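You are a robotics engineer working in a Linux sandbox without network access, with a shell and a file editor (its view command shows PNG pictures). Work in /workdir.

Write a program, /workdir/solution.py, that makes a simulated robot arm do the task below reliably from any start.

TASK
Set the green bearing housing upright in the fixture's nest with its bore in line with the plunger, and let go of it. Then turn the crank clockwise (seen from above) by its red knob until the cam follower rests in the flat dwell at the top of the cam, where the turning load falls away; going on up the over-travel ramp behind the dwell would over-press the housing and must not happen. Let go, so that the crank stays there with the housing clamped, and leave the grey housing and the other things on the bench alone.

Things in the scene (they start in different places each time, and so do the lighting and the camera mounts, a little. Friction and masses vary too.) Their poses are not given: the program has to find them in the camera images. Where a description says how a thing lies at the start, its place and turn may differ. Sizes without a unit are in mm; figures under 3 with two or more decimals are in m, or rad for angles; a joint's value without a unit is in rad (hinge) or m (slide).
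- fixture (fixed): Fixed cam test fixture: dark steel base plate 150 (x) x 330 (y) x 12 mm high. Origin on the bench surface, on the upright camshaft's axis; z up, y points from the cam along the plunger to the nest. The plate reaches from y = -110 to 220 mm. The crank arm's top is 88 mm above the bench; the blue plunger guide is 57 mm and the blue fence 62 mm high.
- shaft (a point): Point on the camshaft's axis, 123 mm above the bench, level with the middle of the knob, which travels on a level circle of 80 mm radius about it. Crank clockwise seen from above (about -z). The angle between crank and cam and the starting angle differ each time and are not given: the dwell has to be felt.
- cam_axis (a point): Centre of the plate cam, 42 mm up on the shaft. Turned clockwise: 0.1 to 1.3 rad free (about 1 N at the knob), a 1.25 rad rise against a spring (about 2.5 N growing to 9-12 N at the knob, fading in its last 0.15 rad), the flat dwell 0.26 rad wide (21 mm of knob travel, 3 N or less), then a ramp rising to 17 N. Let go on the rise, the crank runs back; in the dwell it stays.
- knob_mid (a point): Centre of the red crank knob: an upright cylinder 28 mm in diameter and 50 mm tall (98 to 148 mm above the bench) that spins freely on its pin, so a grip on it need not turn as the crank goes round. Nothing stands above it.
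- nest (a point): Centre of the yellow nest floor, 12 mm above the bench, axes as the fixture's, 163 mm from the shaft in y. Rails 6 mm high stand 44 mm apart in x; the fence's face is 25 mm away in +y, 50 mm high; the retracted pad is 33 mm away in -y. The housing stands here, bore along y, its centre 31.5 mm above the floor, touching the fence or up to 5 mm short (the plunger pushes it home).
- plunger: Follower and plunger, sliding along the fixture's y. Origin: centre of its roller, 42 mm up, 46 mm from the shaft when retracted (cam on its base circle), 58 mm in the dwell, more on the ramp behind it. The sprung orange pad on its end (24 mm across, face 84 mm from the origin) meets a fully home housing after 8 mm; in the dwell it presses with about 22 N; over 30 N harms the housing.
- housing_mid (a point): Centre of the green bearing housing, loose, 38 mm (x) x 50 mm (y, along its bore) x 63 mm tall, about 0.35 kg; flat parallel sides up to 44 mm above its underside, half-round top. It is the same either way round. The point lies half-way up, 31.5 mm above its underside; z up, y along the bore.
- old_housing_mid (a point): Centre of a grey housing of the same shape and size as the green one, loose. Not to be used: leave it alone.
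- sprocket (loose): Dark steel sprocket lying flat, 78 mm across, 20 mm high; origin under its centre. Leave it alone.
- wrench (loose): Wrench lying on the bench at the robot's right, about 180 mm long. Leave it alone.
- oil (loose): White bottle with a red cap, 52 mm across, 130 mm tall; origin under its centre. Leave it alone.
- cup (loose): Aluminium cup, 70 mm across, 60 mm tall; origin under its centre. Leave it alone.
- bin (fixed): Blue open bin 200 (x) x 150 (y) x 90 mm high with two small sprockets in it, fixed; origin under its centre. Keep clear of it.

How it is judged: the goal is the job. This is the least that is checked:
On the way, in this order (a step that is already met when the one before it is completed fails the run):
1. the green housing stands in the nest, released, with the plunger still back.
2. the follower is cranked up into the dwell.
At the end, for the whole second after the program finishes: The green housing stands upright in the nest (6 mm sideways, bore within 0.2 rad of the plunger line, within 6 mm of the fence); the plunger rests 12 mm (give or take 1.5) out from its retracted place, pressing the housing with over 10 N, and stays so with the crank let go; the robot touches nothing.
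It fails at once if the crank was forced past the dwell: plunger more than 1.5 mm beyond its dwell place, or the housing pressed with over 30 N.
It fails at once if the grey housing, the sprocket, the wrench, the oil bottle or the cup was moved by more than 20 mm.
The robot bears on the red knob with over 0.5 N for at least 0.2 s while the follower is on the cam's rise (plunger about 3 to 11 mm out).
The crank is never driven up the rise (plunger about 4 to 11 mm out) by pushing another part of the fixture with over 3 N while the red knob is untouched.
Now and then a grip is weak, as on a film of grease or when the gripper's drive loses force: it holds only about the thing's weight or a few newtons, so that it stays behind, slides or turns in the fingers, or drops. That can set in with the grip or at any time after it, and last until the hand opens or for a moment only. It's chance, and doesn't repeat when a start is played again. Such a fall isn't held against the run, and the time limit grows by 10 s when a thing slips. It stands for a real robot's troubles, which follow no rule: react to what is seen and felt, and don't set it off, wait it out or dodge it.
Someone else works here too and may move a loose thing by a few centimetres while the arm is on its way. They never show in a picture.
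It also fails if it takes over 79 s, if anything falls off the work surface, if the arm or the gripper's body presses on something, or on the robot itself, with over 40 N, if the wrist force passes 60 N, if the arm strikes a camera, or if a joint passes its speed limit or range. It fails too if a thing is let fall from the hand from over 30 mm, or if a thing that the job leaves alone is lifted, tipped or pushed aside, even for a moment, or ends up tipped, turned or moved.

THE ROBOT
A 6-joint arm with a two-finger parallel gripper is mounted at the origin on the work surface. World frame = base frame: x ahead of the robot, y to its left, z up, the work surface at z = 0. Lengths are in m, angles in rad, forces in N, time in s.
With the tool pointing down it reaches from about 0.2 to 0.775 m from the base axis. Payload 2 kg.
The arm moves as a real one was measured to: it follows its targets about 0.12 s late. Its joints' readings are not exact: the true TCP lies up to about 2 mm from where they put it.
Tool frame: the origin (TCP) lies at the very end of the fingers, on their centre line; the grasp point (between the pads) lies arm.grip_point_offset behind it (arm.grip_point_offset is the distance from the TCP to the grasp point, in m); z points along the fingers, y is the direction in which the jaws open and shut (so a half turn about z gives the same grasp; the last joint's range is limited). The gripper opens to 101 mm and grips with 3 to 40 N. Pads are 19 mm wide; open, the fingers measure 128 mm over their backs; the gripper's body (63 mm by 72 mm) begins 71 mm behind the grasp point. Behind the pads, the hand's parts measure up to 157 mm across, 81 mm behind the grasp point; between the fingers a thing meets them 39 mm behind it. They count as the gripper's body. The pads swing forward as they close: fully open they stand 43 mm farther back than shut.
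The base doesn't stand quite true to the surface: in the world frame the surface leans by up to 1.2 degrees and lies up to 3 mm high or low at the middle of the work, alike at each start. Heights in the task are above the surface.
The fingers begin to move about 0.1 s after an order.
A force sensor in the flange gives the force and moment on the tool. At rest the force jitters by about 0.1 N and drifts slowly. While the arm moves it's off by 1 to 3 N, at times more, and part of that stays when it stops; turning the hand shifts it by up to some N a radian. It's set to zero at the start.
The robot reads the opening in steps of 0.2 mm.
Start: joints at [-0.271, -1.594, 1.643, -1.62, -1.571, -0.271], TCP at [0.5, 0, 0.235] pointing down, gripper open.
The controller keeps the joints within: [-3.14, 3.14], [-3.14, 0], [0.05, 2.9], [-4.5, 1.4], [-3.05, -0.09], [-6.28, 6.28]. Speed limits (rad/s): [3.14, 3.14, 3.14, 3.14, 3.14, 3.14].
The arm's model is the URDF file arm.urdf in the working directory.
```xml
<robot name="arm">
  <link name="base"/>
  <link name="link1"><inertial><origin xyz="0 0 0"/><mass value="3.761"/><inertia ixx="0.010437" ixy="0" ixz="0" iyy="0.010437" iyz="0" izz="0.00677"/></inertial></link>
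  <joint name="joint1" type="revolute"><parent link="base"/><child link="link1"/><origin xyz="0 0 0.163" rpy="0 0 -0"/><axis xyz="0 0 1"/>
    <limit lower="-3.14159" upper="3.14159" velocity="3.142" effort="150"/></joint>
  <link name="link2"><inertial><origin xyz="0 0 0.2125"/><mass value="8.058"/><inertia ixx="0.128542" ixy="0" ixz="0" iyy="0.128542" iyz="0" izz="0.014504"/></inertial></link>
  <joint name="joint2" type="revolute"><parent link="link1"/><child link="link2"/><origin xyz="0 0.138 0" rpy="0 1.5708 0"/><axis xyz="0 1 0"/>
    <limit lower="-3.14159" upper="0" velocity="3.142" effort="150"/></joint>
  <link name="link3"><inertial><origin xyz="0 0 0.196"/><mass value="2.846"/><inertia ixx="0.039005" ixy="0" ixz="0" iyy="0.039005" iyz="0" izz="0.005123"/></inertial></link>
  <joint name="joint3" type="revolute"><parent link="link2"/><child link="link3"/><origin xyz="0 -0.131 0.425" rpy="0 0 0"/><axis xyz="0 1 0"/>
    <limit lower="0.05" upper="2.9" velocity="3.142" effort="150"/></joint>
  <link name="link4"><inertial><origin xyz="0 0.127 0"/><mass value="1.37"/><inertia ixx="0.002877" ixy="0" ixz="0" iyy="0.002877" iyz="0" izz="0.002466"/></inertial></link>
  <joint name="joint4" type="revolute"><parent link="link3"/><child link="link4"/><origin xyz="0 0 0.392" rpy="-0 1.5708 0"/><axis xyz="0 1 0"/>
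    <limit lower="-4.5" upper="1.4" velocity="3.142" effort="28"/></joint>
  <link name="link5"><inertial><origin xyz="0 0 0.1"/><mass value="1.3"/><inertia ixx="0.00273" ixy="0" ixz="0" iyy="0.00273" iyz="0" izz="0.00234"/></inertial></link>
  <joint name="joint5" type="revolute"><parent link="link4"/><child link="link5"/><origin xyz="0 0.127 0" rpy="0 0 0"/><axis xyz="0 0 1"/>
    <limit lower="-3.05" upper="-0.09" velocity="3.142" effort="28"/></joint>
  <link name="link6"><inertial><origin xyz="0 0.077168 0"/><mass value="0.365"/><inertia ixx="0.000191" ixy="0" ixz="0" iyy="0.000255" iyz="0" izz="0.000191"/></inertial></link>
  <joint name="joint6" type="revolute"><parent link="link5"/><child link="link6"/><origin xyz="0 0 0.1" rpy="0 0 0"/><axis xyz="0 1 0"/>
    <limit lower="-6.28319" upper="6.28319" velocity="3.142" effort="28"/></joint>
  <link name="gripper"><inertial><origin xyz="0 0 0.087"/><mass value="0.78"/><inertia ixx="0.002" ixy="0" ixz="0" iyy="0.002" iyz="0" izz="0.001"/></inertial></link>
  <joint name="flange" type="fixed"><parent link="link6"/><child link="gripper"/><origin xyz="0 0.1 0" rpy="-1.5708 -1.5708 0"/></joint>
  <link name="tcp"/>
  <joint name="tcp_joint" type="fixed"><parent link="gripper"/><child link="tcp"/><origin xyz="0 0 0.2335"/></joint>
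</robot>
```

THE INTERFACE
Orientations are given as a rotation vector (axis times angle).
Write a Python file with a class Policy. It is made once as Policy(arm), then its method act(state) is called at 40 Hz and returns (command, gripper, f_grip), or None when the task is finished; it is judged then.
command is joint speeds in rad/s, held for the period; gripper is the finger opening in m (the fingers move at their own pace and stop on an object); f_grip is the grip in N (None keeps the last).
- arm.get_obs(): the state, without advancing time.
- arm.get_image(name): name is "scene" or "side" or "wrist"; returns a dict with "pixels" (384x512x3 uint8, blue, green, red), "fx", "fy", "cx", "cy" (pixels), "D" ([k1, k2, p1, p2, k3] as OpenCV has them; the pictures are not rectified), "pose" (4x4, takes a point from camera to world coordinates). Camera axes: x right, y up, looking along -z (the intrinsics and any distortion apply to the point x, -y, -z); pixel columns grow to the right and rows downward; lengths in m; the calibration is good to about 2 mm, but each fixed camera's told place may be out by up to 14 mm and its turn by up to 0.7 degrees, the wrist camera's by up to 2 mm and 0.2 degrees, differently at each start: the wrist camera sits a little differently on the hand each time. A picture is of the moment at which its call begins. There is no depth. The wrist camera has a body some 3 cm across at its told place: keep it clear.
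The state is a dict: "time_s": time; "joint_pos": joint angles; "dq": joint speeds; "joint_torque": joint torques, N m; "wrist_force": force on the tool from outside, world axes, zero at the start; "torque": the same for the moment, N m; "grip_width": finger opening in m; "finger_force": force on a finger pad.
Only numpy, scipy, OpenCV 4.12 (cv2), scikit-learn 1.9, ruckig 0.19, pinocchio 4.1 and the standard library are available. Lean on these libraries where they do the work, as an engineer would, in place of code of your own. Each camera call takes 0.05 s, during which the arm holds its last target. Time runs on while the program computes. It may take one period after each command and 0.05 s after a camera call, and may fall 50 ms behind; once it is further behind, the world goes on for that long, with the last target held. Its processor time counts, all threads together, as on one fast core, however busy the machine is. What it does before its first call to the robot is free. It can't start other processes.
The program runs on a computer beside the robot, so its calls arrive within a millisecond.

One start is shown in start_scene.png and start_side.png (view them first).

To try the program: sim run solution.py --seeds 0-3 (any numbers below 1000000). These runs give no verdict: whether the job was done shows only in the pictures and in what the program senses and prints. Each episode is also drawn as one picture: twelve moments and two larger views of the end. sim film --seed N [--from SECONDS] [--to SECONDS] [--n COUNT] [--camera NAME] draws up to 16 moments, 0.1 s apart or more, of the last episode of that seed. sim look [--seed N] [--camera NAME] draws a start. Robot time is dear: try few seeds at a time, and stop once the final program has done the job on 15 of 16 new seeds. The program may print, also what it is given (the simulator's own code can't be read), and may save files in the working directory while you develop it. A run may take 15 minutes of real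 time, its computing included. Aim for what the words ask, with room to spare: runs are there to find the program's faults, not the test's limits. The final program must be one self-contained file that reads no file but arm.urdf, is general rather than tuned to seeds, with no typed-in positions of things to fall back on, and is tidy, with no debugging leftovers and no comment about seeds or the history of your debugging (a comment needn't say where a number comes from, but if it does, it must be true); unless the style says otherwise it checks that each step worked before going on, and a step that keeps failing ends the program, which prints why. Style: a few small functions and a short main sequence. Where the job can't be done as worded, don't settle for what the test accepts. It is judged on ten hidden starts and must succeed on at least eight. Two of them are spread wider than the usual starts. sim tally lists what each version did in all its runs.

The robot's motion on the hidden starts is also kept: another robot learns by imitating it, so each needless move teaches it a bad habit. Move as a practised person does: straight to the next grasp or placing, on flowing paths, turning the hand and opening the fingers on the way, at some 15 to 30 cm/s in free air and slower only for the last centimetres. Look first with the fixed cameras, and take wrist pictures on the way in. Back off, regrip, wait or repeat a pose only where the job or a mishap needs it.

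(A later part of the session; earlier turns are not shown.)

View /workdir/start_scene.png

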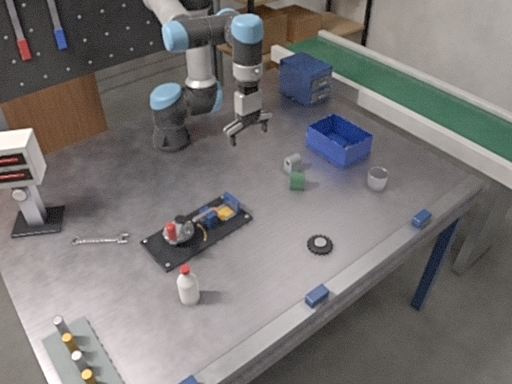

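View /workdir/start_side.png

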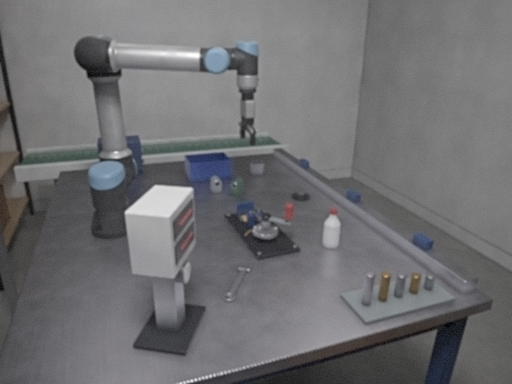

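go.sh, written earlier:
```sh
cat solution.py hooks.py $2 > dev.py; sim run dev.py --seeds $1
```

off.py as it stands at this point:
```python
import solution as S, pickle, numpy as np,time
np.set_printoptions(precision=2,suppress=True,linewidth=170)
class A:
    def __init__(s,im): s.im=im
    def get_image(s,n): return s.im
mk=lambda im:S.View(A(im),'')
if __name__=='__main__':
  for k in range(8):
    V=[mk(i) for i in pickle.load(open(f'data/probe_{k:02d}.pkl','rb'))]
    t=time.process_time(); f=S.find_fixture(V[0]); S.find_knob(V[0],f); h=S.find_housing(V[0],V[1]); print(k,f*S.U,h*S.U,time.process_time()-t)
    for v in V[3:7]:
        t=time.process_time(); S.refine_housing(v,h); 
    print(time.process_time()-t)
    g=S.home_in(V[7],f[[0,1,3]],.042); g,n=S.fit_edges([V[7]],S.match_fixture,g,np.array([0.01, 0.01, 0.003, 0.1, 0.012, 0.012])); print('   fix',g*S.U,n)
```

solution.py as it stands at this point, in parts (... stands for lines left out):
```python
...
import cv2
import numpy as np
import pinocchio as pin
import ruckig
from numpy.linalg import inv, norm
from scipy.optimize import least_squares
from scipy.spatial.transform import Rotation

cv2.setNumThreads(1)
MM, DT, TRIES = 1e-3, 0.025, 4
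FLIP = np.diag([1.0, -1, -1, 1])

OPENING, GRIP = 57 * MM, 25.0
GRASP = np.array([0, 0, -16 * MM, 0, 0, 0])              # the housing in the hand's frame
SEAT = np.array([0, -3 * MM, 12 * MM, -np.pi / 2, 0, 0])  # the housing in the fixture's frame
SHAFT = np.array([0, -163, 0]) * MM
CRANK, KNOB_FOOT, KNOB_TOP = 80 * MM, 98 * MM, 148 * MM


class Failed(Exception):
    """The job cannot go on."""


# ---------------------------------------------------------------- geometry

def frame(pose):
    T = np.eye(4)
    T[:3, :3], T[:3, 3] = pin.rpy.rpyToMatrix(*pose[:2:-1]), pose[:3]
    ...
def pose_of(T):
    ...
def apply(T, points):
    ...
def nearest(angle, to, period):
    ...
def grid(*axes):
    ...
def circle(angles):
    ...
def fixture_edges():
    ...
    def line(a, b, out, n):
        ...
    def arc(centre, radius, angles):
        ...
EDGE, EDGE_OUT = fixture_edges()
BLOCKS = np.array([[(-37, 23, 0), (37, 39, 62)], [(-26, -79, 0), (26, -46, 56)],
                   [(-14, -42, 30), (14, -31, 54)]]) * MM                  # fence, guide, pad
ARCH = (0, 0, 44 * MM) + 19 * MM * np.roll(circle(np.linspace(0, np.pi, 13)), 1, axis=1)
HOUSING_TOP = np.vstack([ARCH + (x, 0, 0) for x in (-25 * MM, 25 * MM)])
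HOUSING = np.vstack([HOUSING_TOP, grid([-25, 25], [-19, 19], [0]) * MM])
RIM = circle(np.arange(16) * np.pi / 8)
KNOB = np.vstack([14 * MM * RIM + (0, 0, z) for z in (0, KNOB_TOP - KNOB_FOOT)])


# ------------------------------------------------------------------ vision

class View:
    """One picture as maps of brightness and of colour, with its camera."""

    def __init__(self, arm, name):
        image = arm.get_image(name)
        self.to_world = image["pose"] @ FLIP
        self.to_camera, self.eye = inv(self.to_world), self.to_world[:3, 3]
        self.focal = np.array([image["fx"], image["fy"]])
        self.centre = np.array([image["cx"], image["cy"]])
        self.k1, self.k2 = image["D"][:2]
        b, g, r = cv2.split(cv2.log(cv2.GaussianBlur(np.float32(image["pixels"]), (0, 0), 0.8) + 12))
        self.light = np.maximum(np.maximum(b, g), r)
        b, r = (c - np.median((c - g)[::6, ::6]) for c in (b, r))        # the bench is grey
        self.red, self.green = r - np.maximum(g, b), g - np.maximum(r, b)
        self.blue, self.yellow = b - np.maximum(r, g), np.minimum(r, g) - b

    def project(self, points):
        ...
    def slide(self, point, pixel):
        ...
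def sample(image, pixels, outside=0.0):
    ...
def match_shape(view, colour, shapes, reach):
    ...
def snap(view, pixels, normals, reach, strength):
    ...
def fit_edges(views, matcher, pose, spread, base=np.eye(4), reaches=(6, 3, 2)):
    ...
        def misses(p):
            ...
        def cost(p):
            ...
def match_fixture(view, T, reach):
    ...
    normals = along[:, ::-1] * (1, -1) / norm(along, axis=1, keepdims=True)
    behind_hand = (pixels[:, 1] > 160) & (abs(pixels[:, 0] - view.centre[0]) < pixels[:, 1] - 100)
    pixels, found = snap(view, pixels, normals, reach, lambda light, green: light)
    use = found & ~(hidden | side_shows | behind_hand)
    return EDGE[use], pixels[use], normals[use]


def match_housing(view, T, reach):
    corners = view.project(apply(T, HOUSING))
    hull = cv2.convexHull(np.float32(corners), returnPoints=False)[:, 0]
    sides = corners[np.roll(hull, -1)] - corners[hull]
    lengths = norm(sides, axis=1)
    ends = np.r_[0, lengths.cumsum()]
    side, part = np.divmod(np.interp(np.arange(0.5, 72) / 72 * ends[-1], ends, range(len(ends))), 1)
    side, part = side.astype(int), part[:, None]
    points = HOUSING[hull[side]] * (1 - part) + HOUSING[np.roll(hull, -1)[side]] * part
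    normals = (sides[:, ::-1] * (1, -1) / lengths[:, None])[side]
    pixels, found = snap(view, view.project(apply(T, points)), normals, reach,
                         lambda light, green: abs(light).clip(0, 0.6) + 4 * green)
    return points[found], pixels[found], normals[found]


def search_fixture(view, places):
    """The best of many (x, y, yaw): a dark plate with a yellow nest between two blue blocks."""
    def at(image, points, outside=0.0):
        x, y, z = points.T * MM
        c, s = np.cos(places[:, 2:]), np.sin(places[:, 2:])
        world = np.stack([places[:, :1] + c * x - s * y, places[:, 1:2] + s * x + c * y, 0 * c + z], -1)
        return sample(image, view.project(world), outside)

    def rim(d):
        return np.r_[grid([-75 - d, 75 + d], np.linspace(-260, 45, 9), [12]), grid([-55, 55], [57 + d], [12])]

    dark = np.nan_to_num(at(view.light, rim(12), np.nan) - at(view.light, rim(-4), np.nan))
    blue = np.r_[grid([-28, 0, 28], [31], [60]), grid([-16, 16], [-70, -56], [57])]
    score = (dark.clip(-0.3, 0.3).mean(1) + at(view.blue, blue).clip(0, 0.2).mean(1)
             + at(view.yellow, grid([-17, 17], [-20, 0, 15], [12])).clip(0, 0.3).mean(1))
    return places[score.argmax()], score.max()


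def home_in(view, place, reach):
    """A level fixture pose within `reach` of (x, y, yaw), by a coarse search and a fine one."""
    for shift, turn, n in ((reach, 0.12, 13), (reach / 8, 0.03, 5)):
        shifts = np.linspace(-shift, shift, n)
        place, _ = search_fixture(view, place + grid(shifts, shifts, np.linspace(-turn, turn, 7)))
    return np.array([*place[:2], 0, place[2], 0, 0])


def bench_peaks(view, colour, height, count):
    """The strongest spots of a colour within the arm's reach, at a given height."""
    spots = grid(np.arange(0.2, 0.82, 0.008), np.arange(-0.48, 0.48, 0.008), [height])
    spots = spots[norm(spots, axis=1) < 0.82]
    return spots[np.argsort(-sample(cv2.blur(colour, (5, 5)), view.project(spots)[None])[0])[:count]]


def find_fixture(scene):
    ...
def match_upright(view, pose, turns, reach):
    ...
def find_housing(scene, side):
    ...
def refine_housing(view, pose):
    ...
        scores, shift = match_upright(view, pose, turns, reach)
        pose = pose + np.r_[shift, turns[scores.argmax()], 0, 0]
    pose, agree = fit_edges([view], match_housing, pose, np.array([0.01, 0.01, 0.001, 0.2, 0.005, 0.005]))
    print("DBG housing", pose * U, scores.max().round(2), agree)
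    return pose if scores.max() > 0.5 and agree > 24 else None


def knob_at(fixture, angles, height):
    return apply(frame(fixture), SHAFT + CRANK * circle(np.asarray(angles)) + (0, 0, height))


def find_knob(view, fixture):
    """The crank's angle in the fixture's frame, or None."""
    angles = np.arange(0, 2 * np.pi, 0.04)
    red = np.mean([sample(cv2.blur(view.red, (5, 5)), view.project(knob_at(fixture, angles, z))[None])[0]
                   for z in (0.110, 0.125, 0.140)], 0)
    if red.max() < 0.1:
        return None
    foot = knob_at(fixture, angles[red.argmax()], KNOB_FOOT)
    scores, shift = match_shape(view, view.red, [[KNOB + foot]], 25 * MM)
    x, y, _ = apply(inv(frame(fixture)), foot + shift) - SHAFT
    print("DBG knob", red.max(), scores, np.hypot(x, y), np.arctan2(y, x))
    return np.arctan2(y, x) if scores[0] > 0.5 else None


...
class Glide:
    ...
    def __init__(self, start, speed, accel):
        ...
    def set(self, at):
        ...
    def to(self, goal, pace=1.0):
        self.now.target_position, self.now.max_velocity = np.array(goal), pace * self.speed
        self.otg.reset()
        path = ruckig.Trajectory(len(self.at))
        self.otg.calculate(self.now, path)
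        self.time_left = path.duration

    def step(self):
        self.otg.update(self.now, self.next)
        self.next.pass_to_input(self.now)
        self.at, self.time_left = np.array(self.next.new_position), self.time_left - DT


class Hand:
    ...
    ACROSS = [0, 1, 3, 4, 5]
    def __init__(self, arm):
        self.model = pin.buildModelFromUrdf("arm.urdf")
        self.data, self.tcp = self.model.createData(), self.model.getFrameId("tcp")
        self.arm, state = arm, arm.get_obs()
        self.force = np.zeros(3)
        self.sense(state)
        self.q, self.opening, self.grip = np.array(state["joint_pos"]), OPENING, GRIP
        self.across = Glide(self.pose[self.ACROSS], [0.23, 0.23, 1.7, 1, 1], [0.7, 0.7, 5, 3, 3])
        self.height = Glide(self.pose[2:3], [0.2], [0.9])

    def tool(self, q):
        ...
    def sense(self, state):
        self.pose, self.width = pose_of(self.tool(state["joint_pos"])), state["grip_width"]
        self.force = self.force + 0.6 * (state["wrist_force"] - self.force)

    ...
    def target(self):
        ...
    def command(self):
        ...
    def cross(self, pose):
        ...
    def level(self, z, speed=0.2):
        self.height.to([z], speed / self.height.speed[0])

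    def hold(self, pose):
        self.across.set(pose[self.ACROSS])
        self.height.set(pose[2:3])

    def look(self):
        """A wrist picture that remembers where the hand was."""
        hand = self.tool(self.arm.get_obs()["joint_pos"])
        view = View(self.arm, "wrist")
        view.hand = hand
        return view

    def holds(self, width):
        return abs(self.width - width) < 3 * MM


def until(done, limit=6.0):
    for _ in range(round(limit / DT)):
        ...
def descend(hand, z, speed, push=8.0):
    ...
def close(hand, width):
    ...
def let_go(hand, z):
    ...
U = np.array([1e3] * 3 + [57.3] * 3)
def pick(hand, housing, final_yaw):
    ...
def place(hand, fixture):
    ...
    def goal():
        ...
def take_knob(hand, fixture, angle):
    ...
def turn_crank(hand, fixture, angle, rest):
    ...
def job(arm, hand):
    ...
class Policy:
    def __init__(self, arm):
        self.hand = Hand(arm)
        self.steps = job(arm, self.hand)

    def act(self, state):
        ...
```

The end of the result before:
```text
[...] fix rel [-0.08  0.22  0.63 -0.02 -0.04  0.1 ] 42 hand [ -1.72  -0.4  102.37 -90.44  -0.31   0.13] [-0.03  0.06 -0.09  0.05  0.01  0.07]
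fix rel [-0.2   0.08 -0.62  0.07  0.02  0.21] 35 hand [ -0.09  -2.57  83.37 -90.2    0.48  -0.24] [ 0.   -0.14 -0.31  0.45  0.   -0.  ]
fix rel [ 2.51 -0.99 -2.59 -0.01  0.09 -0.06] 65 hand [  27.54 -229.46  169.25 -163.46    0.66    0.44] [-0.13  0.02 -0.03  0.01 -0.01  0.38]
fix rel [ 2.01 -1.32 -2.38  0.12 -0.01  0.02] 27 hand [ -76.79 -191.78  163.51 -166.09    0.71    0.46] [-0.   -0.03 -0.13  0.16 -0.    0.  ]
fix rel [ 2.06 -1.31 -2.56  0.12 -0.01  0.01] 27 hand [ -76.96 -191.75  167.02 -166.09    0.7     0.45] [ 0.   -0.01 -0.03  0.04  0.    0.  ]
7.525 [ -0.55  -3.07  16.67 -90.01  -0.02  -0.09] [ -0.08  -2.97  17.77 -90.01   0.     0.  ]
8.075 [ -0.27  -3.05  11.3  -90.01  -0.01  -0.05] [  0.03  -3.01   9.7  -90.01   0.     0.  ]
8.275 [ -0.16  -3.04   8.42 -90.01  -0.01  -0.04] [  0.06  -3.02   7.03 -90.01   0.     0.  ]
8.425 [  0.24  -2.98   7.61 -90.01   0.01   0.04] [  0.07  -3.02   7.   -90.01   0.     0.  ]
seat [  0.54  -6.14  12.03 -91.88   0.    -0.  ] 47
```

```bash
cd /workdir; cat > y.py <<'E'
import pickle,glob,cv2,numpy as np,solution as S
from off import mk
from solution import *
truth=[176,149,123,87,71,109,4,90]
data=[(pickle.load(open(f'data/probe_{k:02d}.pkl','rb')),truth[k]) for k in range(8)]
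turns=np.arange(12)*np.pi/12
def edge(v,pose):
    out=[]
    sh=grid(np.arange(-2,2.1,.5),np.arange(-2,2.1,.5))[:,None]
    for a in turns:
        c=v.project(apply(frame(pose+(0,0,0,a,0,0)),HOUSING)); h=cv2.convexHull(np.float32(c))[:,0]; s=np.roll(h,-1,0)-h; l=norm(s,axis=1); e=np.r_[0,l.cumsum()]
        i,p=np.divmod(np.interp(np.arange(.5,48)/48*e[-1],e,range(len(e))),1); i=i.astype(int); P=h[i]+s[i]*p[:,None]; n=(s[:,::-1]*(1,-1)/l[:,None])[i]
        out.append(np.sqrt(abs(sample(v.light,P+sh+n*.8)-sample(v.light,P+sh-n*.8))).mean(1).max())
    return np.array(out)
for o,t in data:
    V=[mk(i) for i in o[:2]]; pose=np.r_[bench_peaks(V[0],V[0].green,.035,1)[0,:2],0,0,0,0]; R=[];E=[]
    for v in V:
        a,sh=match_upright(v,pose,turns,.05); R.append(a); E.append(edge(v,pose+np.r_[sh,0,0,0]))
    f=lambda s:int((s.argmax()*15-t+90)%180-90)
    print(t,[f(s) for s in(R[0],R[1],R[0]+R[1],E[0],E[1],E[0]+E[1],E[0]+E[1]+R[0]+R[1],E[0]+R[0])],E[0]*100)
E
python3 y.py
```

```text
176 [-11, 64, -11, 49, 79, 64, 64, -26] [28.79 29.01 31.39 33.22 32.52 29.78 28.64 30.6  30.6  31.73 33.22 30.34]
149 [-14, -89, 76, 1, -59, 1, 1, 1] [37.07 34.82 36.79 43.02 38.18 38.39 36.72 39.22 46.97 54.33 55.71 41.94]
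123 [-3, -48, -3, 12, -18, 12, 12, 12] [36.91 37.01 39.68 40.19 36.68 34.85 36.27 39.78 52.49 54.78 46.82 39.99]
87 [18, -12, 18, 18, -12, -12, -12, 18] [32.47 34.48 36.45 35.07 39.77 41.37 42.34 42.84 37.83 33.34 28.32 30.03]
71 [49, 4, -26, -11, 4, 4, 4, -26] [49.88 50.97 56.06 56.75 58.14 53.58 51.71 53.14 49.96 45.73 48.59 52.48]
109 [26, -34, 11, -4, -4, -4, -4, 11] [28.87 29.08 30.32 28.71 32.97 33.07 33.76 34.76 32.25 27.63 27.86 29.76]
4 [26, 41, 41, -4, 56, 56, 11, -4] [40.28 39.95 35.21 32.75 35.89 34.06 32.57 29.79 30.44 32.04 31.81 37.62]
90 [30, -15, 0, 0, 0, 0, 0, 0] [23.77 24.07 23.6  22.68 25.3  26.02 26.7  22.97 22.79 21.49 20.82 21.79]
```

```bash
cd /workdir; python3 - <<'E'
s=open('solution.py').read()
def rep(a,b):
    global s
    assert s.count(a)==1,a
    s=s.replace(a,b)
def between(a,b,new):
    global s
    i=s.index(a); j=s.index(b,i) if b else len(s); s=s[:i]+new+s[j:]
rep("OPENING, GRIP = 57 * MM, 25.0\nGRASP = np.array([0, 0, -16 * MM, 0, 0, 0])","OPENING = 57 * MM\nOVER_HOUSINGS, OVER_KNOB = 125 * MM, 172 * MM             # travel heights of the TCP\nGRASP = np.array([0, 0, -19 * MM, 0, 0, 0])")
rep('''class Failed(Exception):
    """The job cannot go on."""
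''','''class Mishap(Exception):
    """A step went wrong and may be tried again."""


class Failed(Exception):
    """The job cannot go on."""
''')
rep("self.red, self.green = r - np.maximum(g, b), g - np.maximum(r, b)","self.red, self.green = r - np.maximum(g, b) - abs(g - b), g - np.maximum(r, b)")
between("def match_housing","def search_fixture",'''def housing_outline(view, T):
    """Points evenly spread round the housing's outline, their pixels and outward normals."""
    corners = view.project(apply(T, HOUSING))
    hull = cv2.convexHull(np.float32(corners), returnPoints=False)[:, 0]
    sides = corners[np.roll(hull, -1)] - corners[hull]
    lengths = norm(sides, axis=1)
    ends = np.r_[0, lengths.cumsum()]
    side, part = np.divmod(np.interp(np.arange(0.5, 72) / 72 * ends[-1], ends, range(len(ends))), 1)
    side, part = side.astype(int), part[:, None]
    points = HOUSING[hull[side]] * (1 - part) + HOUSING[np.roll(hull, -1)[side]] * part
    return points, view.project(apply(T, points)), (sides[:, ::-1] * (1, -1) / lengths[:, None])[side]


def match_housing(view, T, reach):
    points, pixels, normals = housing_outline(view, T)
    pixels, found = snap(view, pixels, normals, reach, lambda light, green: abs(light).clip(0, 0.6) + 4 * green)
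    return points[found], pixels[found], normals[found]


''')
between("def bench_peaks","def knob_at",'''def on_bench(view, colour, height):
    """A colour map's values over the spots of BENCH."""
    return sample(colour, view.project(BENCH + (0, 0, height))[None])[0]


def stands_out(colour):
    return cv2.blur(colour, (5, 7)) - cv2.blur(colour, (31, 31))


def find_fixture(scene):
    spots = BENCH[np.argsort(on_bench(scene, stands_out(scene.yellow), 12 * MM))[-60:]]
    places = np.array([(x, y, yaw) for x, y, _ in spots for yaw in np.arange(-np.pi, np.pi, 0.1)])
    place, score = search_fixture(scene, places)
    if score < 0.15:
        raise Failed("the fixture is not to be seen")
    return home_in(scene, place, 16 * MM)


def match_frames(view, frames, reach):
    return match_shape(view, view.green, [[apply(T, HOUSING), apply(T, HOUSING_TOP)] for T in frames], reach)


def find_housing(scene, side):
    """Rough pose of the green housing from the fixed cameras."""
    backing = cv2.dilate(stands_out(side.green), np.ones((21, 21))).clip(0, 0.04)
    green = on_bench(scene, stands_out(scene.green), 35 * MM) + on_bench(side, backing, 35 * MM)
    if green.max() < 0.05:
        raise Failed("the green housing is not to be seen")
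    poses = np.array([(*BENCH[green.argmax()], yaw, 0, 0) for yaw in np.arange(12) * np.pi / 12])
    scores, shift = match_frames(scene, map(frame, poses), 25 * MM)
    poses[:, :3] += shift
    nudges = grid(*[np.arange(-2, 2.1, 0.5)] * 2)[:, None]
    for i, pose in enumerate(poses):
        _, pixels, normals = housing_outline(scene, frame(pose))
        inside, outside = (sample(scene.light, pixels + nudges + d * normals) for d in (-0.8, 0.8))
        scores[i] += np.sqrt(abs(outside - inside)).mean(1).max()
    return poses[scores.argmax()]


def see_housing(view, pose):
    """Pose of the housing standing near `pose` in a wrist picture, or None."""
    for turns, reach in ((np.arange(-5, 5) * np.pi / 10, 70 * MM), (np.linspace(-0.3, 0.3, 7), 10 * MM)):
        scores, shift = match_frames(view, [frame(pose + (0, 0, 0, turn, 0, 0)) for turn in turns], reach)
        pose = pose + np.r_[shift, turns[scores.argmax()], 0, 0]
    pose, agree = fit_edges([view], match_housing, pose, np.array([0.01, 0.01, 1e-4, 0.2, 1e-3, 1e-3]))
    print("DBG housing", pose * U, scores.max().round(2), agree)
    return pose if scores.max() > 0.7 and agree > 28 else None


def see_grasp(view, grasp):
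    """The held housing's pose in the hand's frame; `grasp` is how it was picked up."""
    slips = [grasp + (0, 0, -down, 0, tip, 0) for down in np.arange(4) * 9 * MM for tip in (-0.3, 0, 0.3)]
    scores, shift = match_frames(view, [view.hand @ frame(p) for p in slips], 12 * MM)
    kept, agree = fit_edges([view], match_housing, grasp, np.array([3e-3, 3e-3, 3e-4, 3e-3, 3e-3, 3e-3]), view.hand)
    start = slips[scores.argmax()] + np.r_[shift @ view.hand[:3, :3], 0, 0, 0]
    slid, better = fit_edges([view], match_housing, start, np.array([5e-3, 3e-3, 5e-3, 3e-3, 0.1, 3e-3]), view.hand)
    print("DBG grasp", kept * U, agree, slid * U, better, scores.argmax(), scores.max().round(2))
    return slid if better > agree + 10 else kept


''')
rep("KNOB = np.vstack([14 * MM * RIM + (0, 0, z) for z in (0, KNOB_TOP - KNOB_FOOT)])\n","KNOB = np.vstack([14 * MM * RIM + (0, 0, z) for z in (0, KNOB_TOP - KNOB_FOOT)])\nBENCH = grid(np.arange(0.2, 0.82, 0.008), np.arange(-0.48, 0.48, 0.008), [0])\nBENCH = BENCH[norm(BENCH, axis=1) < 0.82]                                  # spots within reach\n")
rep("    return np.arctan2(y, x) if scores[0] > 0.5 else None","    return np.arctan2(y, x) if scores[0] > 0.6 and abs(np.hypot(x, y) - CRANK) < 20 * MM else None")
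rep('''        self.force = np.zeros(3)
        self.sense(state)
        self.q, self.opening, self.grip = np.array(state["joint_pos"]), OPENING, GRIP
''','''        self.force, self.carrying = np.zeros(3), False
        self.sense(state)
        self.q, self.opening, self.grip = np.array(state["joint_pos"]), OPENING, None
''')
between("    def holds(self","class Policy",'''    def until(self, done, limit=8.0):
        for _ in range(round(limit / DT)):
            if self.carrying and self.width < 20 * MM:
                raise Mishap("the housing slipped out of the fingers")
            if done():
                return
            yield

    def wait(self, seconds):
        yield from self.until(lambda: False, seconds)


def close_in(hand, goal, gap, slack, locate):
    """Cross to a goal and sink towards `gap` above it, with `locate` correcting the goal from
    wrist pictures on the way. Returns the goal once a late picture agrees within `slack`."""
    hand.cross(goal)
    yield from hand.until(lambda: hand.across.time_left < 0.35)
    for look in range(TRIES + 1):
        seen = locate(hand.look(), goal)
        if seen is not None:
            change, goal = norm((seen - goal)[:4] * (1, 1, 0, 0.03)), seen
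            hand.cross(goal)
            if look and change < slack:
                return goal
        z = goal[2] + gap
        hand.level(z, np.clip(abs(hand.target[2] - z) / (hand.across.time_left + 0.25), 0.03, 0.15))
        yield
        yield from hand.until(lambda: hand.across.time_left < 0.1 and hand.target[2] < z + 12 * MM)
    raise Mishap("the wrist camera gave no steady fix")


def descend(hand, z, speed, short=1.5 * MM, push=7.0):
    """Head down for z until `short` of it. If something is met first, stop and return False."""
    rest = hand.force[2]
    hand.level(z, speed)
    yield from hand.until(lambda: hand.force[2] - rest > push or hand.pose[2] < z + short)
    if hand.force[2] - rest <= push:
        return True
    hand.halt()
    return False


def take(hand, z, width, grip):
    """Go down to z and close on a thing of this width. Returns the wrist force just before closing."""
    if not (yield from descend(hand, z, 0.13, 3 * MM)):
        raise Mishap("the fingers met something on the way down")
    hand.opening, hand.grip = 0.0, grip
    forces = []
    while len(forces) < 40 and hand.squeeze < 1:
        forces.append(hand.force)
        yield
    yield from hand.wait(0.05)
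    if abs(hand.width - width) > 3 * MM:
        raise Mishap(f"the fingers closed to {hand.width / MM:.0f} mm, not {width / MM:.0f}")
    return np.median(forces or [hand.force], 0)


def let_go(hand, z):
    """Open the fingers and start up to height z."""
    hand.opening, hand.carrying = OPENING, False
    yield from hand.until(lambda: hand.width > OPENING - 12 * MM, 1.5)
    hand.level(z)


# ----------------------------------------------------------------- the job

U = np.array([1e3] * 3 + [57.3] * 3)


def pick(hand, housing, fixture):
    """Grip the housing by its flat sides, the way round that needs least turning on to the nest."""
    def over(pose):
        yaw = nearest(pose[3], (hand.target[3] + fixture[3] + SEAT[3]) / 2, np.pi)
        return np.r_[pose[:3] - GRASP[:3], yaw, 0, 0]

    def locate(view, goal):
        seen = see_housing(view, goal + GRASP)
        return None if seen is None else over(seen)

    hand.cross(over(housing))
    hand.level(0.1, np.clip(abs(hand.target[2] - OVER_HOUSINGS) / (hand.across.time_left + 0.01), 0.03, 0.2))
    goal = yield from close_in(hand, over(housing), 55 * MM, 7 * MM, locate)
    yield from take(hand, goal[2], 38 * MM, 18.0)
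    hand.carrying = True


def place(hand, fixture):
    """Carry the housing to the nest and set it down; `fixture` is refined on the way."""
    picked, views = hand.target, []

    def locate(view, goal):
        start = fixture if views else home_in(view, fixture[[0, 1, 3]], 42 * MM)
        pose, agree = fit_edges(views + [view], match_fixture, start, np.array([0.01, 0.01, 3e-3, 0.1, 0.012, 0.012]))
        print("DBG fixture", pose * U, agree)
        if agree < 20 + 10 * len(views):
            return None
        fixture[:] = pose
        views[:] = views[:1] + [view]
        depth = picked[2] - floor_under(fixture, picked)
        return seated_hand(see_grasp(view, np.array([0, 0, -depth, 0, 0, 0])))

    def seated_hand(grasp):
        goal = pose_of(frame(fixture) @ frame(SEAT) @ inv(frame(grasp)))
        goal[3] = nearest(goal[3], hand.target[3], 2 * np.pi)
        return goal

    goal = seated_hand(GRASP)
    for _ in range(TRIES):
        hand.level(OVER_HOUSINGS)
        yield from hand.until(lambda: hand.target[2] > 70 * MM)
        try:
            goal = yield from close_in(hand, goal, 60 * MM, 2 * MM, locate)
        except Mishap:
            if hand.width > 20 * MM:
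                raise Failed("the nest is not to be seen from the wrist")
            raise
        if (yield from descend(hand, goal[2] + 2 * MM, 0.1, 13 * MM)):
            yield from descend(hand, goal[2] - 6 * MM, 0.018, push=3.5)
        print("DBG touch", (hand.pose[2] - goal[2]) / MM)
        if hand.pose[2] < goal[2] + 3 * MM:
            return
        print("The housing touched down too high")
    raise Failed("the housing will not go down into the nest")


def floor_under(fixture, point):
    """Height of the bench, or of the fixture's plate, under a point."""
    x, y, _ = apply(inv(frame(fixture)), point[:3])
    on_plate = abs(x) < 75 * MM and -273 * MM < y < 57 * MM
    return apply(frame(fixture), np.array([x, y, 12 * MM * on_plate]))[2]


def seated(fixture, housing):
    x, y, _, yaw = pose_of(inv(frame(fixture)) @ frame(housing))[:4]
    print("DBG seat", x / MM, y / MM, yaw * 57.3)
    return abs(x) < 4 * MM and -7 * MM < y < 3 * MM and abs(np.cos(yaw)) < 0.15


def load_nest(hand, housing, fixture):
    """Get the housing to stand in the nest, let go."""
    for _ in range(TRIES):
        try:
            yield from pick(hand, housing, fixture)
            yield from place(hand, fixture)
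            yield from let_go(hand, OVER_KNOB)
            yield from hand.until(lambda: hand.pose[2] > 80 * MM)
        except Mishap as why:
            print("Mishap:", why)
            hand.across.brake()
            yield from let_go(hand, OVER_HOUSINGS)
            yield from hand.wait(0.6)
        below = np.r_[hand.pose[:2], floor_under(fixture, hand.pose), hand.target[3], 0, 0]
        housing = see_housing(hand.look(), below)
        if housing is None:
            housing = find_housing(View(hand.arm, "scene"), View(hand.arm, "side"))
        elif seated(fixture, housing):
            return
        housing[2] = floor_under(fixture, housing)
    raise Failed("the housing could not be set in the nest")


def take_knob(hand, fixture, angle):
    """Grip the knob, the jaws square to where the load will be high. Returns the resting wrist force."""
    yaw = nearest(fixture[3] + angle - 1.7, hand.target[3], np.pi)

    def over(at):
        return None if at is None else np.r_[knob_at(fixture, at, KNOB_FOOT + 9 * MM), yaw, 0, 0]

    hand.level(OVER_KNOB)
    yield from hand.until(lambda: hand.target[2] > KNOB_TOP - 20 * MM)
    goal = yield from close_in(hand, over(angle), 45 * MM, 5 * MM, lambda view, _: over(find_knob(view, fixture)))
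    return (yield from take(hand, goal[2], 27.5 * MM, 30.0))


def turn_crank(hand, fixture, rest):
    """Crank clockwise into the dwell, giving way radially and vertically; stop early if the grip goes.
    Returns the crank's angles and the loads felt on the way."""
    F, attitude, width = frame(fixture), hand.target[3:], hand.width
    x, y, z = apply(inv(F), hand.target[:3]) - SHAFT
    radius, turn = np.hypot(x, y), Glide([np.arctan2(y, x)], [0.95], [4.0])
    limit = turn.at - 3.2
    turn.to(limit)
    angles, loads, peak, low = [], [], 0.0, None
    while turn.time_left > -0.1:
        x, y, _ = apply(inv(F), hand.pose[:3]) - SHAFT
        now = nearest(np.arctan2(y, x), turn.at[0], 2 * np.pi)
        force = (hand.force - rest) @ F[:3, :3]
        outward, load = force @ circle(now), force @ circle(now + np.pi / 2)
        angles.append(now)
        loads.append(load)
        print("CR", angles[0] - now, turn.at[0], load, outward, force[2], radius, z, hand.width)
        if abs(hand.width - width) > 3 * MM or load > 19 or low is not None and load > low + 4:
            print(f"Stopped cranking at {load:.0f} N with the fingers {hand.width / MM:.0f} mm apart")
            hand.halt()
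            break
        if low is not None:
            low = min(low, load)
        elif peak > 5.5 and load < peak - max(3.5, 0.4 * peak):
            low = load
            turn.to([now - 0.18], 0.58)
        elif peak < 4 <= load:
            turn.to(limit, 0.58)
        peak = max(peak, load)
        turn.step()
        radius += 1.0 * MM * DT * outward
        z += 0.5 * MM * DT * force[2]
        hand.hold(np.r_[apply(F, SHAFT + radius * circle(turn.at[0]) + (0, 0, z)), attitude])
        yield
    return np.array(angles), np.array(loads)


def in_dwell(angle, angles, loads):
    """Left alone, the crank only stays beyond the rise that was felt if it is in the dwell."""
    angle = nearest(angle, angles[-1] + 2, 2 * np.pi)
    foot, top = angles[np.argmax(loads > 4)], angles[loads.argmax()]
    print("DBG dwell", foot - angle, top - angle, angles[-1] - angle, loads.max())
    return loads.max() > 5.5 and angle < top + 0.15 and angle < foot - 0.35


def clamp(hand, fixture, angle, look_from_afar):
    """Get the crank to rest in the dwell, let go."""
    felt = None
    for _ in range(TRIES):
        try:
            rest = yield from take_knob(hand, fixture, angle)
            felt = yield from turn_crank(hand, fixture, rest)
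        except Mishap as why:
            print("Mishap:", why)
        yield from let_go(hand, OVER_KNOB)
        yield from hand.until(lambda: hand.pose[2] > KNOB_TOP + 10 * MM)
        seen = find_knob(hand.look(), fixture)
        if felt is None or seen is None or abs(nearest(seen - felt[0][-1], 0, 2 * np.pi)) > 0.07:
            yield from hand.wait(0.8)                   # a crank that runs back takes a moment
            seen = find_knob(hand.look(), fixture)
        if felt is not None and seen is not None and in_dwell(seen, *felt):
            return
        print("The crank is not in the dwell")
        angle = next(a for a in (seen, look_from_afar(), angle) if a is not None)
    raise Failed("the crank could not be brought to rest in the dwell")


def job(hand):
    scene, side = View(hand.arm, "scene"), View(hand.arm, "side")
    from_afar = find_fixture(scene)
    fixture, angle = from_afar.copy(), find_knob(scene, from_afar)
    if angle is None:
        raise Failed("the red knob is not to be seen")
    housing = find_housing(scene, side)
    print("DBG start", from_afar * U, housing * U)
    yield from load_nest(hand, housing, fixture)
    yield from clamp(hand, fixture, angle, lambda: find_knob(View(hand.arm, "scene"), from_afar))
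    yield from hand.until(lambda: hand.height.time_left < -0.1)
    print("The housing is clamped and the crank rests in the dwell")


''')
rep("self.steps = job(arm, self.hand)","self.steps = job(self.hand)")
rep('''        self.pose, self.width = pose_of(self.tool(state["joint_pos"])), state["grip_width"]
''','''        self.pose = pose_of(self.tool(state["joint_pos"]))
        self.width, self.squeeze = state["grip_width"], state["finger_force"]
''')
rep('''    def look(self):''','''    def halt(self):
        """Stop where the hand is, which lags behind its target."""
        self.hold(np.r_[self.pose[:3], self.target[3:]])

    def look(self):''')
rep('''    def step(self):
        self.otg''','''    def brake(self):
        self.to(self.at + 0.25 * np.array(self.now.current_velocity))

    def step(self):
        self.otg''')
open('solution.py','w').write(s)
E
rm logs/*; bash go.sh 2-7
```

```text
seed 2: ran (17.15 s)
  peaks (forces smoothed over 0.04 s; joint_speed as a share of its limit): {'wrist_N': 12.56, 'joint_speed': 0.46}; upsets: ['housing was moved 19 mm at 1.3 s']
  printed:
    0.00 DBG knob 0.611674 [0.93] 0.0806203722522378 -1.1749644433940358
    0.00 DBG start [656.    62.33   0.    -6.97   0.     0.  ] [480.78 300.73   0.   105.01   0.     0.  ]
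    1.55 DBG housing [498.92 286.01  -0.05 -92.64   0.02  -0.02] 0.9 57
    2.40 DBG housing [500.15 285.75  -0.12 -94.74   0.02  -0.  ] 0.88 61
    5.03 DBG fixture [664.34  48.86   1.75 -12.38   0.12  -0.33] 22
    5.03 DBG grasp [ -1.38  -0.14 -18.21   0.03   0.08  -0.03] 48 [  0.55  -0.03 -16.12  -0.02  -6.14  -0.04] 50 0 0.83
    5.62 DBG fixture [664.58  48.67  -0.3  -11.9    0.36  -0.6 ] 71
    5.62 DBG grasp [ -1.63  -0.08 -19.24  -0.08  -0.08  -0.09] 42 [ -0.85  -0.15 -16.73   0.08   1.37   0.03] 54 1 0.83
    7.12 DBG touch -1.9706340072670019
    7.88 DBG housing [ 663.83   44.18   11.75 -102.51   -0.      0.  ] 0.88 47
    7.88 DBG seat 0.11709924080660628 -4.670574356604173 -90.61251556171126
    9.20 DBG knob 0.5473627 [0.94] 0.08261370854297599 -1.0121321060699247
    9.68 DBG knob 0.54590154 [0.92] 0.08248722163058217 -0.9989517582852877
    15.45 DBG knob 0.43198395 [0.93] 0.07915150650533151 -2.9337631225116176
    15.45 DBG dwell 1.9357807278285186 0.27586629852112576 0.010218328852711345 12.793636151532997
    15.75 The housing is clamped and the crank rests in the dwell
    log logs/1799215200.45.pkl
seed 3: stopped at 1.66 s: the force at the wrist passed 60 N (1.66 s)
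  peaks (forces smoothed over 0.04 s; joint_speed as a share of its limit): {'wrist_N': 62.05, 'joint_speed': 0.45}; upsets: ['housing was moved 25 mm at 0.9 s']
  printed:
    0.00 DBG knob 0.6445909 [0.92] 0.0820693360529398 -0.627301305320296
    0.00 DBG start [558.33  57.     0.     3.35   0.     0.  ] [602.23 -80.05   0.   135.01   0.     0.  ]
    0.70 DBG housing [ 572.88 -135.91    0.     22.65   -0.      0.  ] 0.25 14
    1.43 DBG housing [ 550.5  -128.56   -0.01  -22.97   -0.     -0.  ] 0.29 20
    1.50 DBG housing [ 551.99 -131.28    0.    -17.64   -0.     -0.  ] 0.27 15
    1.57 DBG housing [ 549.8  -131.56   -0.    -68.04    0.      0.  ] 0.27 15
seed 4: ran (15.6 s)
  peaks (forces smoothed over 0.04 s; joint_speed as a share of its limit): {'wrist_N': 17.87, 'joint_speed': 0.39}
  printed:
    0.00 DBG knob 0.42756382 [0.94] 0.08230109236181862 -1.4314057479107396
    0.00 DBG start [584.67 102.33   0.    -9.26   0.     0.  ] [436.09 320.88   0.   120.01   0.     0.  ]
    1.62 DBG housing [460.49 315.6   -0.03 -72.47   0.01   0.  ] 0.91 44
    2.40 DBG housing [460.33 315.17  -0.05 -72.57   0.    -0.  ] 0.91 38
    4.95 DBG fixture [606.02  94.14   0.19 -12.17   0.08  -0.28] 48
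    4.95 DBG grasp [ -0.61   0.73 -18.89  -0.02  -0.13  -0.  ] 38 [  3.15   0.61 -18.5    0.13  -6.57  -0.02] 31 0 0.88
    5.58 DBG fixture [606.09  94.2   -0.15 -12.07   0.45  -0.02] 87
    5.58 DBG grasp [ -0.35   0.01 -17.84   0.04   0.16   0.11] 44 [ -0.73   0.78 -18.44   0.06   0.56  -0.12] 49 3 0.82
    6.58 DBG touch 3.0096692900404705
    6.58 The housing touched down too high
    6.95 DBG fixture [606.12  94.36  -0.33 -12.1    0.32   0.59] 117
    6.95 DBG grasp [ -1.03   0.36 -16.36  -0.01  -0.02   0.11] 35 [ -4.78   0.49 -18.94   0.06  11.6    0.01] 48 7 0.83
    7.58 DBG fixture [605.93  94.15   0.21 -12.08   0.48   0.36] 124
    7.58 DBG grasp [  1.74   0.15 -16.24  -0.15   0.03  -0.05] 35 [ -1.44   0.46 -24.02   0.1    2.04  -0.08] 45 10 0.84
    8.18 DBG fixture [605.94  94.14   0.28 -12.08   0.57   0.25] 142
    8.18 DBG grasp [  1.64   0.15 -16.16  -0.08   0.02  -0.02] 33 [ -5.9    0.   -24.18   0.03   7.88  -0.08] 34 10 0.83
    9.05 DBG touch 4.276288642305337
    9.05 The housing touched down too high
    9.43 DBG fixture [606.07  94.35  -0.21 -12.13   0.36   0.5 ] 118
    9.43 DBG grasp [ -0.85   0.36 -16.43   0.04  -0.02   0.06] 38 [ -3.43   0.46 -20.22   0.17   8.83   0.05] 41 7 0.83
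    9.62 DBG fixture [606.08  94.37  -0.33 -12.14   0.29   0.57] 109
    9.62 DBG grasp [  1.62   0.36 -16.51   0.03  -0.03   0.05] 36 [ -1.     0.72 -22.49  -0.05   3.42  -0.12] 40 7 0.83
    10.10 DBG fixture [606.13  94.41  -0.34 -12.1    0.39   0.57] 118
    10.10 DBG grasp [  1.65   0.28 -16.4    0.01   0.01   0.01] 37 [ -1.02  -0.03 -22.22   0.15   3.71   0.04] 44 7 0.83
    11.05 DBG touch 4.234444993105241
    11.05 The housing touched down too high
    11.43 DBG fixture [606.17  94.49  -0.55 -12.12   0.23   0.65] 108
    11.43 DBG grasp [ -0.94   0.4  -16.7    0.06  -0.01   0.13] 39 [ -3.59   0.54 -20.39   0.16   8.65   0.  ] 43 7 0.82
    12.00 DBG fixture [606.13  94.38  -0.37 -12.12   0.39   0.48] 110
    12.00 DBG grasp [  1.98   0.19 -16.69  -0.05   0.03   0.01] 34 [  0.9    0.26 -17.02  -0.01   7.3   -0.03] 53 7 0.83
    12.55 DBG fixture [606.04  94.25   0.01 -12.08   0.5    0.45] 128
    12.55 DBG grasp [  2.1    0.23 -15.95  -0.1   -0.     0.04] 33 [ -1.2    0.36 -24.63  -0.03   0.78  -0.1 ] 47 10 0.82
    13.03 DBG fixture [606.    94.2    0.09 -12.09   0.47   0.35] 134
    13.03 DBG grasp [  2.05   0.42 -16.32  -0.01  -0.     0.09] 33 [ -0.01   0.2  -20.25   0.2    4.83   0.03] 42 7 0.83
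    13.35 DBG fixture [606.08  94.26  -0.1  -12.11   0.38   0.3 ] 126
    13.35 DBG grasp [  1.83   0.32 -16.92  -0.04   0.     0.07] 36 [  0.75   0.39 -17.54  -0.04   6.79   0.02] 48 7 0.82
    14.20 DBG touch 4.2463960872316
    14.20 The housing touched down too high
    14.20 Giving up: the housing will not go down into the nest
    log logs/1799215197.94.pkl
seed 5: ran (9.97 s)
  peaks (forces smoothed over 0.04 s; joint_speed as a share of its limit): {'wrist_N': 1.52, 'joint_speed': 0.51}
  printed:
    0.00 DBG knob 0.6259102 [0.83] 0.07804776085919224 -0.5890344240322796
    0.00 DBG start [569.   -32.     0.    -5.25   0.     0.  ] [441.7  482.01   0.    45.     0.     0.  ]
    2.33 DBG housing [ 404.09  448.74   -0.   -177.08   -0.      0.01] 0.11 23
    2.95 DBG housing [ 401.4   445.05   -0.   -170.54    0.      0.  ] 0.04 19
    3.02 DBG housing [ 457.02  566.09    0.   -162.9    -0.01   -0.  ] 0.04 32
    3.10 DBG housing [ 448.09  561.84   -0.01 -172.56   -0.      0.  ] 0.02 18
    3.17 DBG housing [ 472.59  578.62   -0.01 -170.8     0.     -0.  ] 0.02 21
    3.25 Mishap: the wrist camera gave no steady fix
    3.85 DBG housing [ 400.42  452.14   -0.01 -222.57   -0.     -0.  ] 0.13 24
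    3.85 DBG housing [ 399.2   452.32   -0.01 -193.88   -0.      0.01] 0.12 24
    4.47 DBG housing [ 402.24  450.43   -0.02 -220.69    0.     -0.01] 0.03 20
    4.55 DBG housing [ 459.21  569.74    0.   -150.56   -0.     -0.  ] 0.03 20
    4.62 DBG housing [ 464.45  572.01   -0.   -152.47    0.      0.  ] 0.02 22
    4.70 DBG housing [ 452.38  564.46   -0.   -157.96    0.      0.  ] 0.02 26
    4.78 Mishap: the wrist camera gave no steady fix
    5.38 DBG housing [ 399.28  452.2     0.   -193.16    0.      0.  ] 0.12 20
    5.38 DBG housing [ 399.14  452.48   -0.   -194.53    0.      0.  ] 0.13 21
    6.00 DBG housing [ 400.4   451.99   -0.02 -220.32    0.     -0.  ] 0.05 22
    6.08 DBG housing [ 466.16  573.04   -0.01 -169.5    -0.     -0.  ] 0.04 19
    6.15 DBG housing [ 458.6   565.52    0.   -177.09    0.      0.  ] 0.03 22
    6.22 DBG housing [ 441.71  560.92   -0.   -133.06    0.     -0.  ] 0.02 17
    6.30 Mishap: the wrist camera gave no steady fix
    6.90 DBG housing [ 399.42  452.67   -0.01 -194.73   -0.01   -0.  ] 0.12 20
    6.90 DBG housing [ 399.35  452.64   -0.01 -193.54    0.     -0.  ] 0.12 21
    7.53 DBG housing [404.1  449.9    0.   -81.14  -0.    -0.  ] 0.05 17
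    7.60 DBG housing [ 488.74  486.24   -0.   -194.04    0.     -0.  ] 0.03 27
    7.67 DBG housing [ 489.22  485.95   -0.01 -192.61   -0.     -0.  ] 0.02 36
    7.75 DBG housing [ 504.73  484.21   -0.02 -186.32    0.     -0.01] 0.02 20
    7.83 Mishap: the wrist camera gave no steady fix
    8.43 DBG housing [ 399.25  452.28    0.   -194.03    0.      0.  ] 0.13 17
    8.43 Giving up: the housing could not be set in the nest
    log logs/1799215186.65.pkl
seed 6: ran (10.82 s)
  peaks (forces smoothed over 0.04 s; joint_speed as a share of its limit): {'wrist_N': 1.52, 'joint_speed': 0.39}
  printed:
    0.00 DBG knob 0.29940215 [0.91] 0.08465570519984064 -1.5427213205679895
    0.00 DBG start [497.    96.     0.    -2.38   0.     0.  ] [450.1  482.03   0.     0.     0.     0.  ]
    2.33 DBG housing [357.71 510.52  -0.    -3.87   0.    -0.  ] 0.01 27
    2.95 DBG housing [378.6  418.81  -0.    13.16   0.     0.  ] 0.01 18
    3.02 DBG housing [382.67 418.45  -0.    36.57  -0.     0.  ] 0.01 9
    3.10 DBG housing [390.09 540.89  -0.    27.34   0.    -0.  ] 0.0 16
    3.17 DBG housing [381.45 533.56  -0.    27.85   0.    -0.  ] 0.01 17
    3.25 Mishap: the wrist camera gave no steady fix
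    3.85 DBG housing [389.39 436.45   0.    42.13   0.    -0.  ] 0.02 26
    3.85 DBG housing [389.46 436.31   0.    41.67   0.     0.  ] 0.02 24
    4.47 DBG housing [377.55 419.08  -0.01  18.86   0.     0.  ] 0.02 13
    4.55 DBG housing [381.47 419.41   0.    50.03   0.    -0.  ] 0.01 10
    4.62 DBG housing [365.49 535.57  -0.     9.61   0.    -0.  ] 0.01 12
    4.70 DBG housing [383.16 431.    -0.   -31.74   0.    -0.  ] 0.0 12
    4.78 Mishap: the wrist camera gave no steady fix
    5.38 DBG housing [389.13 436.24   0.    41.72  -0.     0.01] 0.02 27
    5.80 DBG housing [360.32 423.23  -0.    38.49  -0.    -0.  ] 0.02 14
    6.35 DBG housing [367.77 438.13   0.   -19.89   0.     0.01] 0.02 12
    6.42 DBG housing [370.43 446.55  -0.01 -41.68   0.     0.  ] 0.02 27
    6.50 DBG housing [373.89 436.37  -0.   -20.02   0.    -0.01] 0.03 15
    6.58 DBG housing [390.67 431.71  -0.01 -46.12   0.     0.  ] 0.02 16
    6.65 Mishap: the wrist camera gave no steady fix
    7.25 DBG housing [350.39 444.75   0.    24.4   -0.     0.  ] 0.04 18
    7.88 DBG housing [365.02 551.17  -0.   -20.45   0.    -0.  ] 0.01 15
    8.38 DBG housing [363.82 538.4   -0.    88.75   0.     0.  ] 0.01 9
    8.45 DBG housing [402.96 406.01  -0.    48.22   0.     0.01] 0.01 10
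    8.53 DBG housing [399.72 413.59  -0.    33.19  -0.    -0.  ] 0.01 23
    8.60 DBG housing [384.14 538.45  -0.    57.62  -0.     0.  ] 0.0 13
    8.68 Mishap: the wrist camera gave no steady fix
    9.28 DBG housing [406.22 438.3   -0.01  52.51   0.     0.01] 0.03 17
    9.28 Giving up: the housing could not be set in the nest
    log logs/1799215195.73.pkl
seed 7: ran (7.77 s)
  peaks (forces smoothed over 0.04 s; joint_speed as a share of its limit): {'wrist_N': 1.09, 'joint_speed': 0.45}
  printed:
    0.00 DBG knob 0.71835 [0.9] 0.07427425972841849 -0.7154780569848371
    0.00 DBG start [500.33 -33.67   0.    -4.1    0.     0.  ] [ 437.07 -165.23    0.     45.      0.      0.  ]
    1.62 DBG housing [412.67 -61.48   0.   -79.97  -0.     0.  ] 0.01 16
    2.25 DBG housing [ 380.94 -207.34    0.    -90.54    0.     -0.  ] 0.01 5
    2.33 DBG housing [ 365.09 -194.69    0.   -135.82    0.      0.  ] 0.01 0
    2.40 DBG housing [ 358.93 -192.87    0.   -147.28    0.      0.  ] 0.01 0
    2.48 DBG housing [ 385.88 -223.9    -0.    -84.31    0.      0.  ] 0.01 10
    2.55 Mishap: the wrist camera gave no steady fix
    3.15 DBG housing [ 370.68 -198.32   12.   -141.97   -0.     -0.  ] 0.01 1
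    3.73 DBG housing [ 582.19 -137.21   12.   -127.57    0.     -0.  ] 0.01 13
    4.15 DBG housing [ 617.61 -158.95   12.   -141.06    0.     -0.  ] 0.01 9
    4.22 DBG housing [ 573.74 -212.46   11.98 -238.89    0.     -0.01] 0.01 15
    4.30 DBG housing [ 612.92 -161.71   12.   -143.06    0.     -0.  ] 0.01 8
    4.38 DBG housing [ 406.56 -153.15   12.    -97.9    -0.      0.  ] 0.01 20
    4.45 Mishap: the wrist camera gave no steady fix
    5.05 DBG housing [ 403.33 -138.95   12.    -84.04   -0.      0.  ] 0.01 6
    5.67 DBG housing [ 401.41 -170.22   12.   -151.6    -0.     -0.  ] 0.01 6
    6.08 DBG housing [ 397.47 -190.56   12.    -42.23   -0.     -0.  ] 0.02 3
    6.15 DBG housing [ 401.99 -193.05   12.    -67.97    0.     -0.  ] 0.01 4
    6.22 DBG housing [ 402.15 -184.63   12.    -99.79   -0.     -0.  ] 0.02 15
    6.30 DBG housing [ 400.47 -195.98   12.    -99.71    0.      0.  ] 0.02 15
    6.38 Mishap: the wrist camera gave no steady fix
    Traceback (most recent call last):
      File "/workdir/dev.py", line 568, in load_nest
        yield from pick(hand, housing, fixture)
      File "/workdir/dev.py", line 507, in pick
        goal = yield from close_in(hand, over(housing), 55 * MM, 7 * MM, locate)
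               ^^^^^^^^^^^^^^^^^^^^^^^^^^^^^^^^^^^^^^^^^^^^^^^^^^^^^^^^^^^^^^^^^
      File "/workdir/dev.py", line 454, in close_in
        raise Mishap("the wrist camera gave no steady fix")
    program.Mishap: the wrist camera gave no steady fix
    
    During handling of the above exception, another exception occurred:
    
    Traceback (most recent call last):
      File "/workdir/dev.py", line 713, in act
        try: r=super().act(st)
               ~~~~~~~~~~~^^^^
      File "/workdir/dev.py", line 689, in act
        next(self.steps)
        ~~~~^^^^^^^^^^^^
      File "/workdir/dev.py", line 675, in job
        yield from load_nest(hand, housing, fixture)
      File "/workdir/dev.py", line 574, in load_nest
        hand.across.brake()
        ~~~~~~~~~~~~~~~~~^^
      File "/workdir/dev.py", line 357, in brake
        self.to(self.at + 0.25 * np.array(self.now.current_velocity))
        ~~~~~~~^^^^^^^^^^^^^^^^^^^^^^^^^^^^^^^^^^^^^^^^^^^^^^^^^^^^^^
      File "/workdir/dev.py", line 353, in to
        self.otg.calculate(self.now, path)
        ~~~~~~~~~~~~~~~~~~^^^^^^^^^^^^^^^^
    ruckig.RuckigError: 
    [ruckig] error in step 2 in dof: 2 for t sync: 0.000000 input: 
    inp.synchronization = Synchronization.Phase
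    inp.current_position = [0.4867956180810674, -0.1550720774853071, -2.094395102393196, -9.793818452627859e-23, -1.958763690525571e-22]
    inp.current_velocity = [0, 8.673617379884035e-19, 2.220446049250313e-16, -1.058791184067876e-22, -2.11758236813575e-22]
    inp.current_acceleration = [0, 0, 0, 0, 0]
    inp.target_position = [0.4867956180810674, -0.1550720774853071, -2.094395102393196, -1.244079641279755e-22, -2.488159282559508e-22]
    inp.target_velocity = [0, 0, 0, 0, 0]
    inp.target_acceleration = [0, 0, 0, 0, 0]
    inp.max_velocity = [0.23, 0.23, 1.7, 1, 1]
    inp.max_acceleration = [0.7, 0.7, 5, 3, 3]
    inp.max_jerk = [4.899999999999999, 4.899999999999999, 35, 21, 21]
    inp.max_position = [inf, inf, inf, inf, inf]
    inp.min_position = [-inf, -inf, -inf, -inf, -inf]
    
    
    log logs/1799215202.01.pkl
seed 2 drawn, picture: /workdir/pics/film_18_2.png
seed 3 drawn, picture: /workdir/pics/film_18_3.png
seed 4 drawn, picture: /workdir/pics/film_18_4.png
seed 5 drawn, picture: /workdir/pics/film_18_5.png
seed 6 drawn, picture: /workdir/pics/film_18_6.png
seed 7 drawn, picture: /workdir/pics/film_18_7.png
6 run
```

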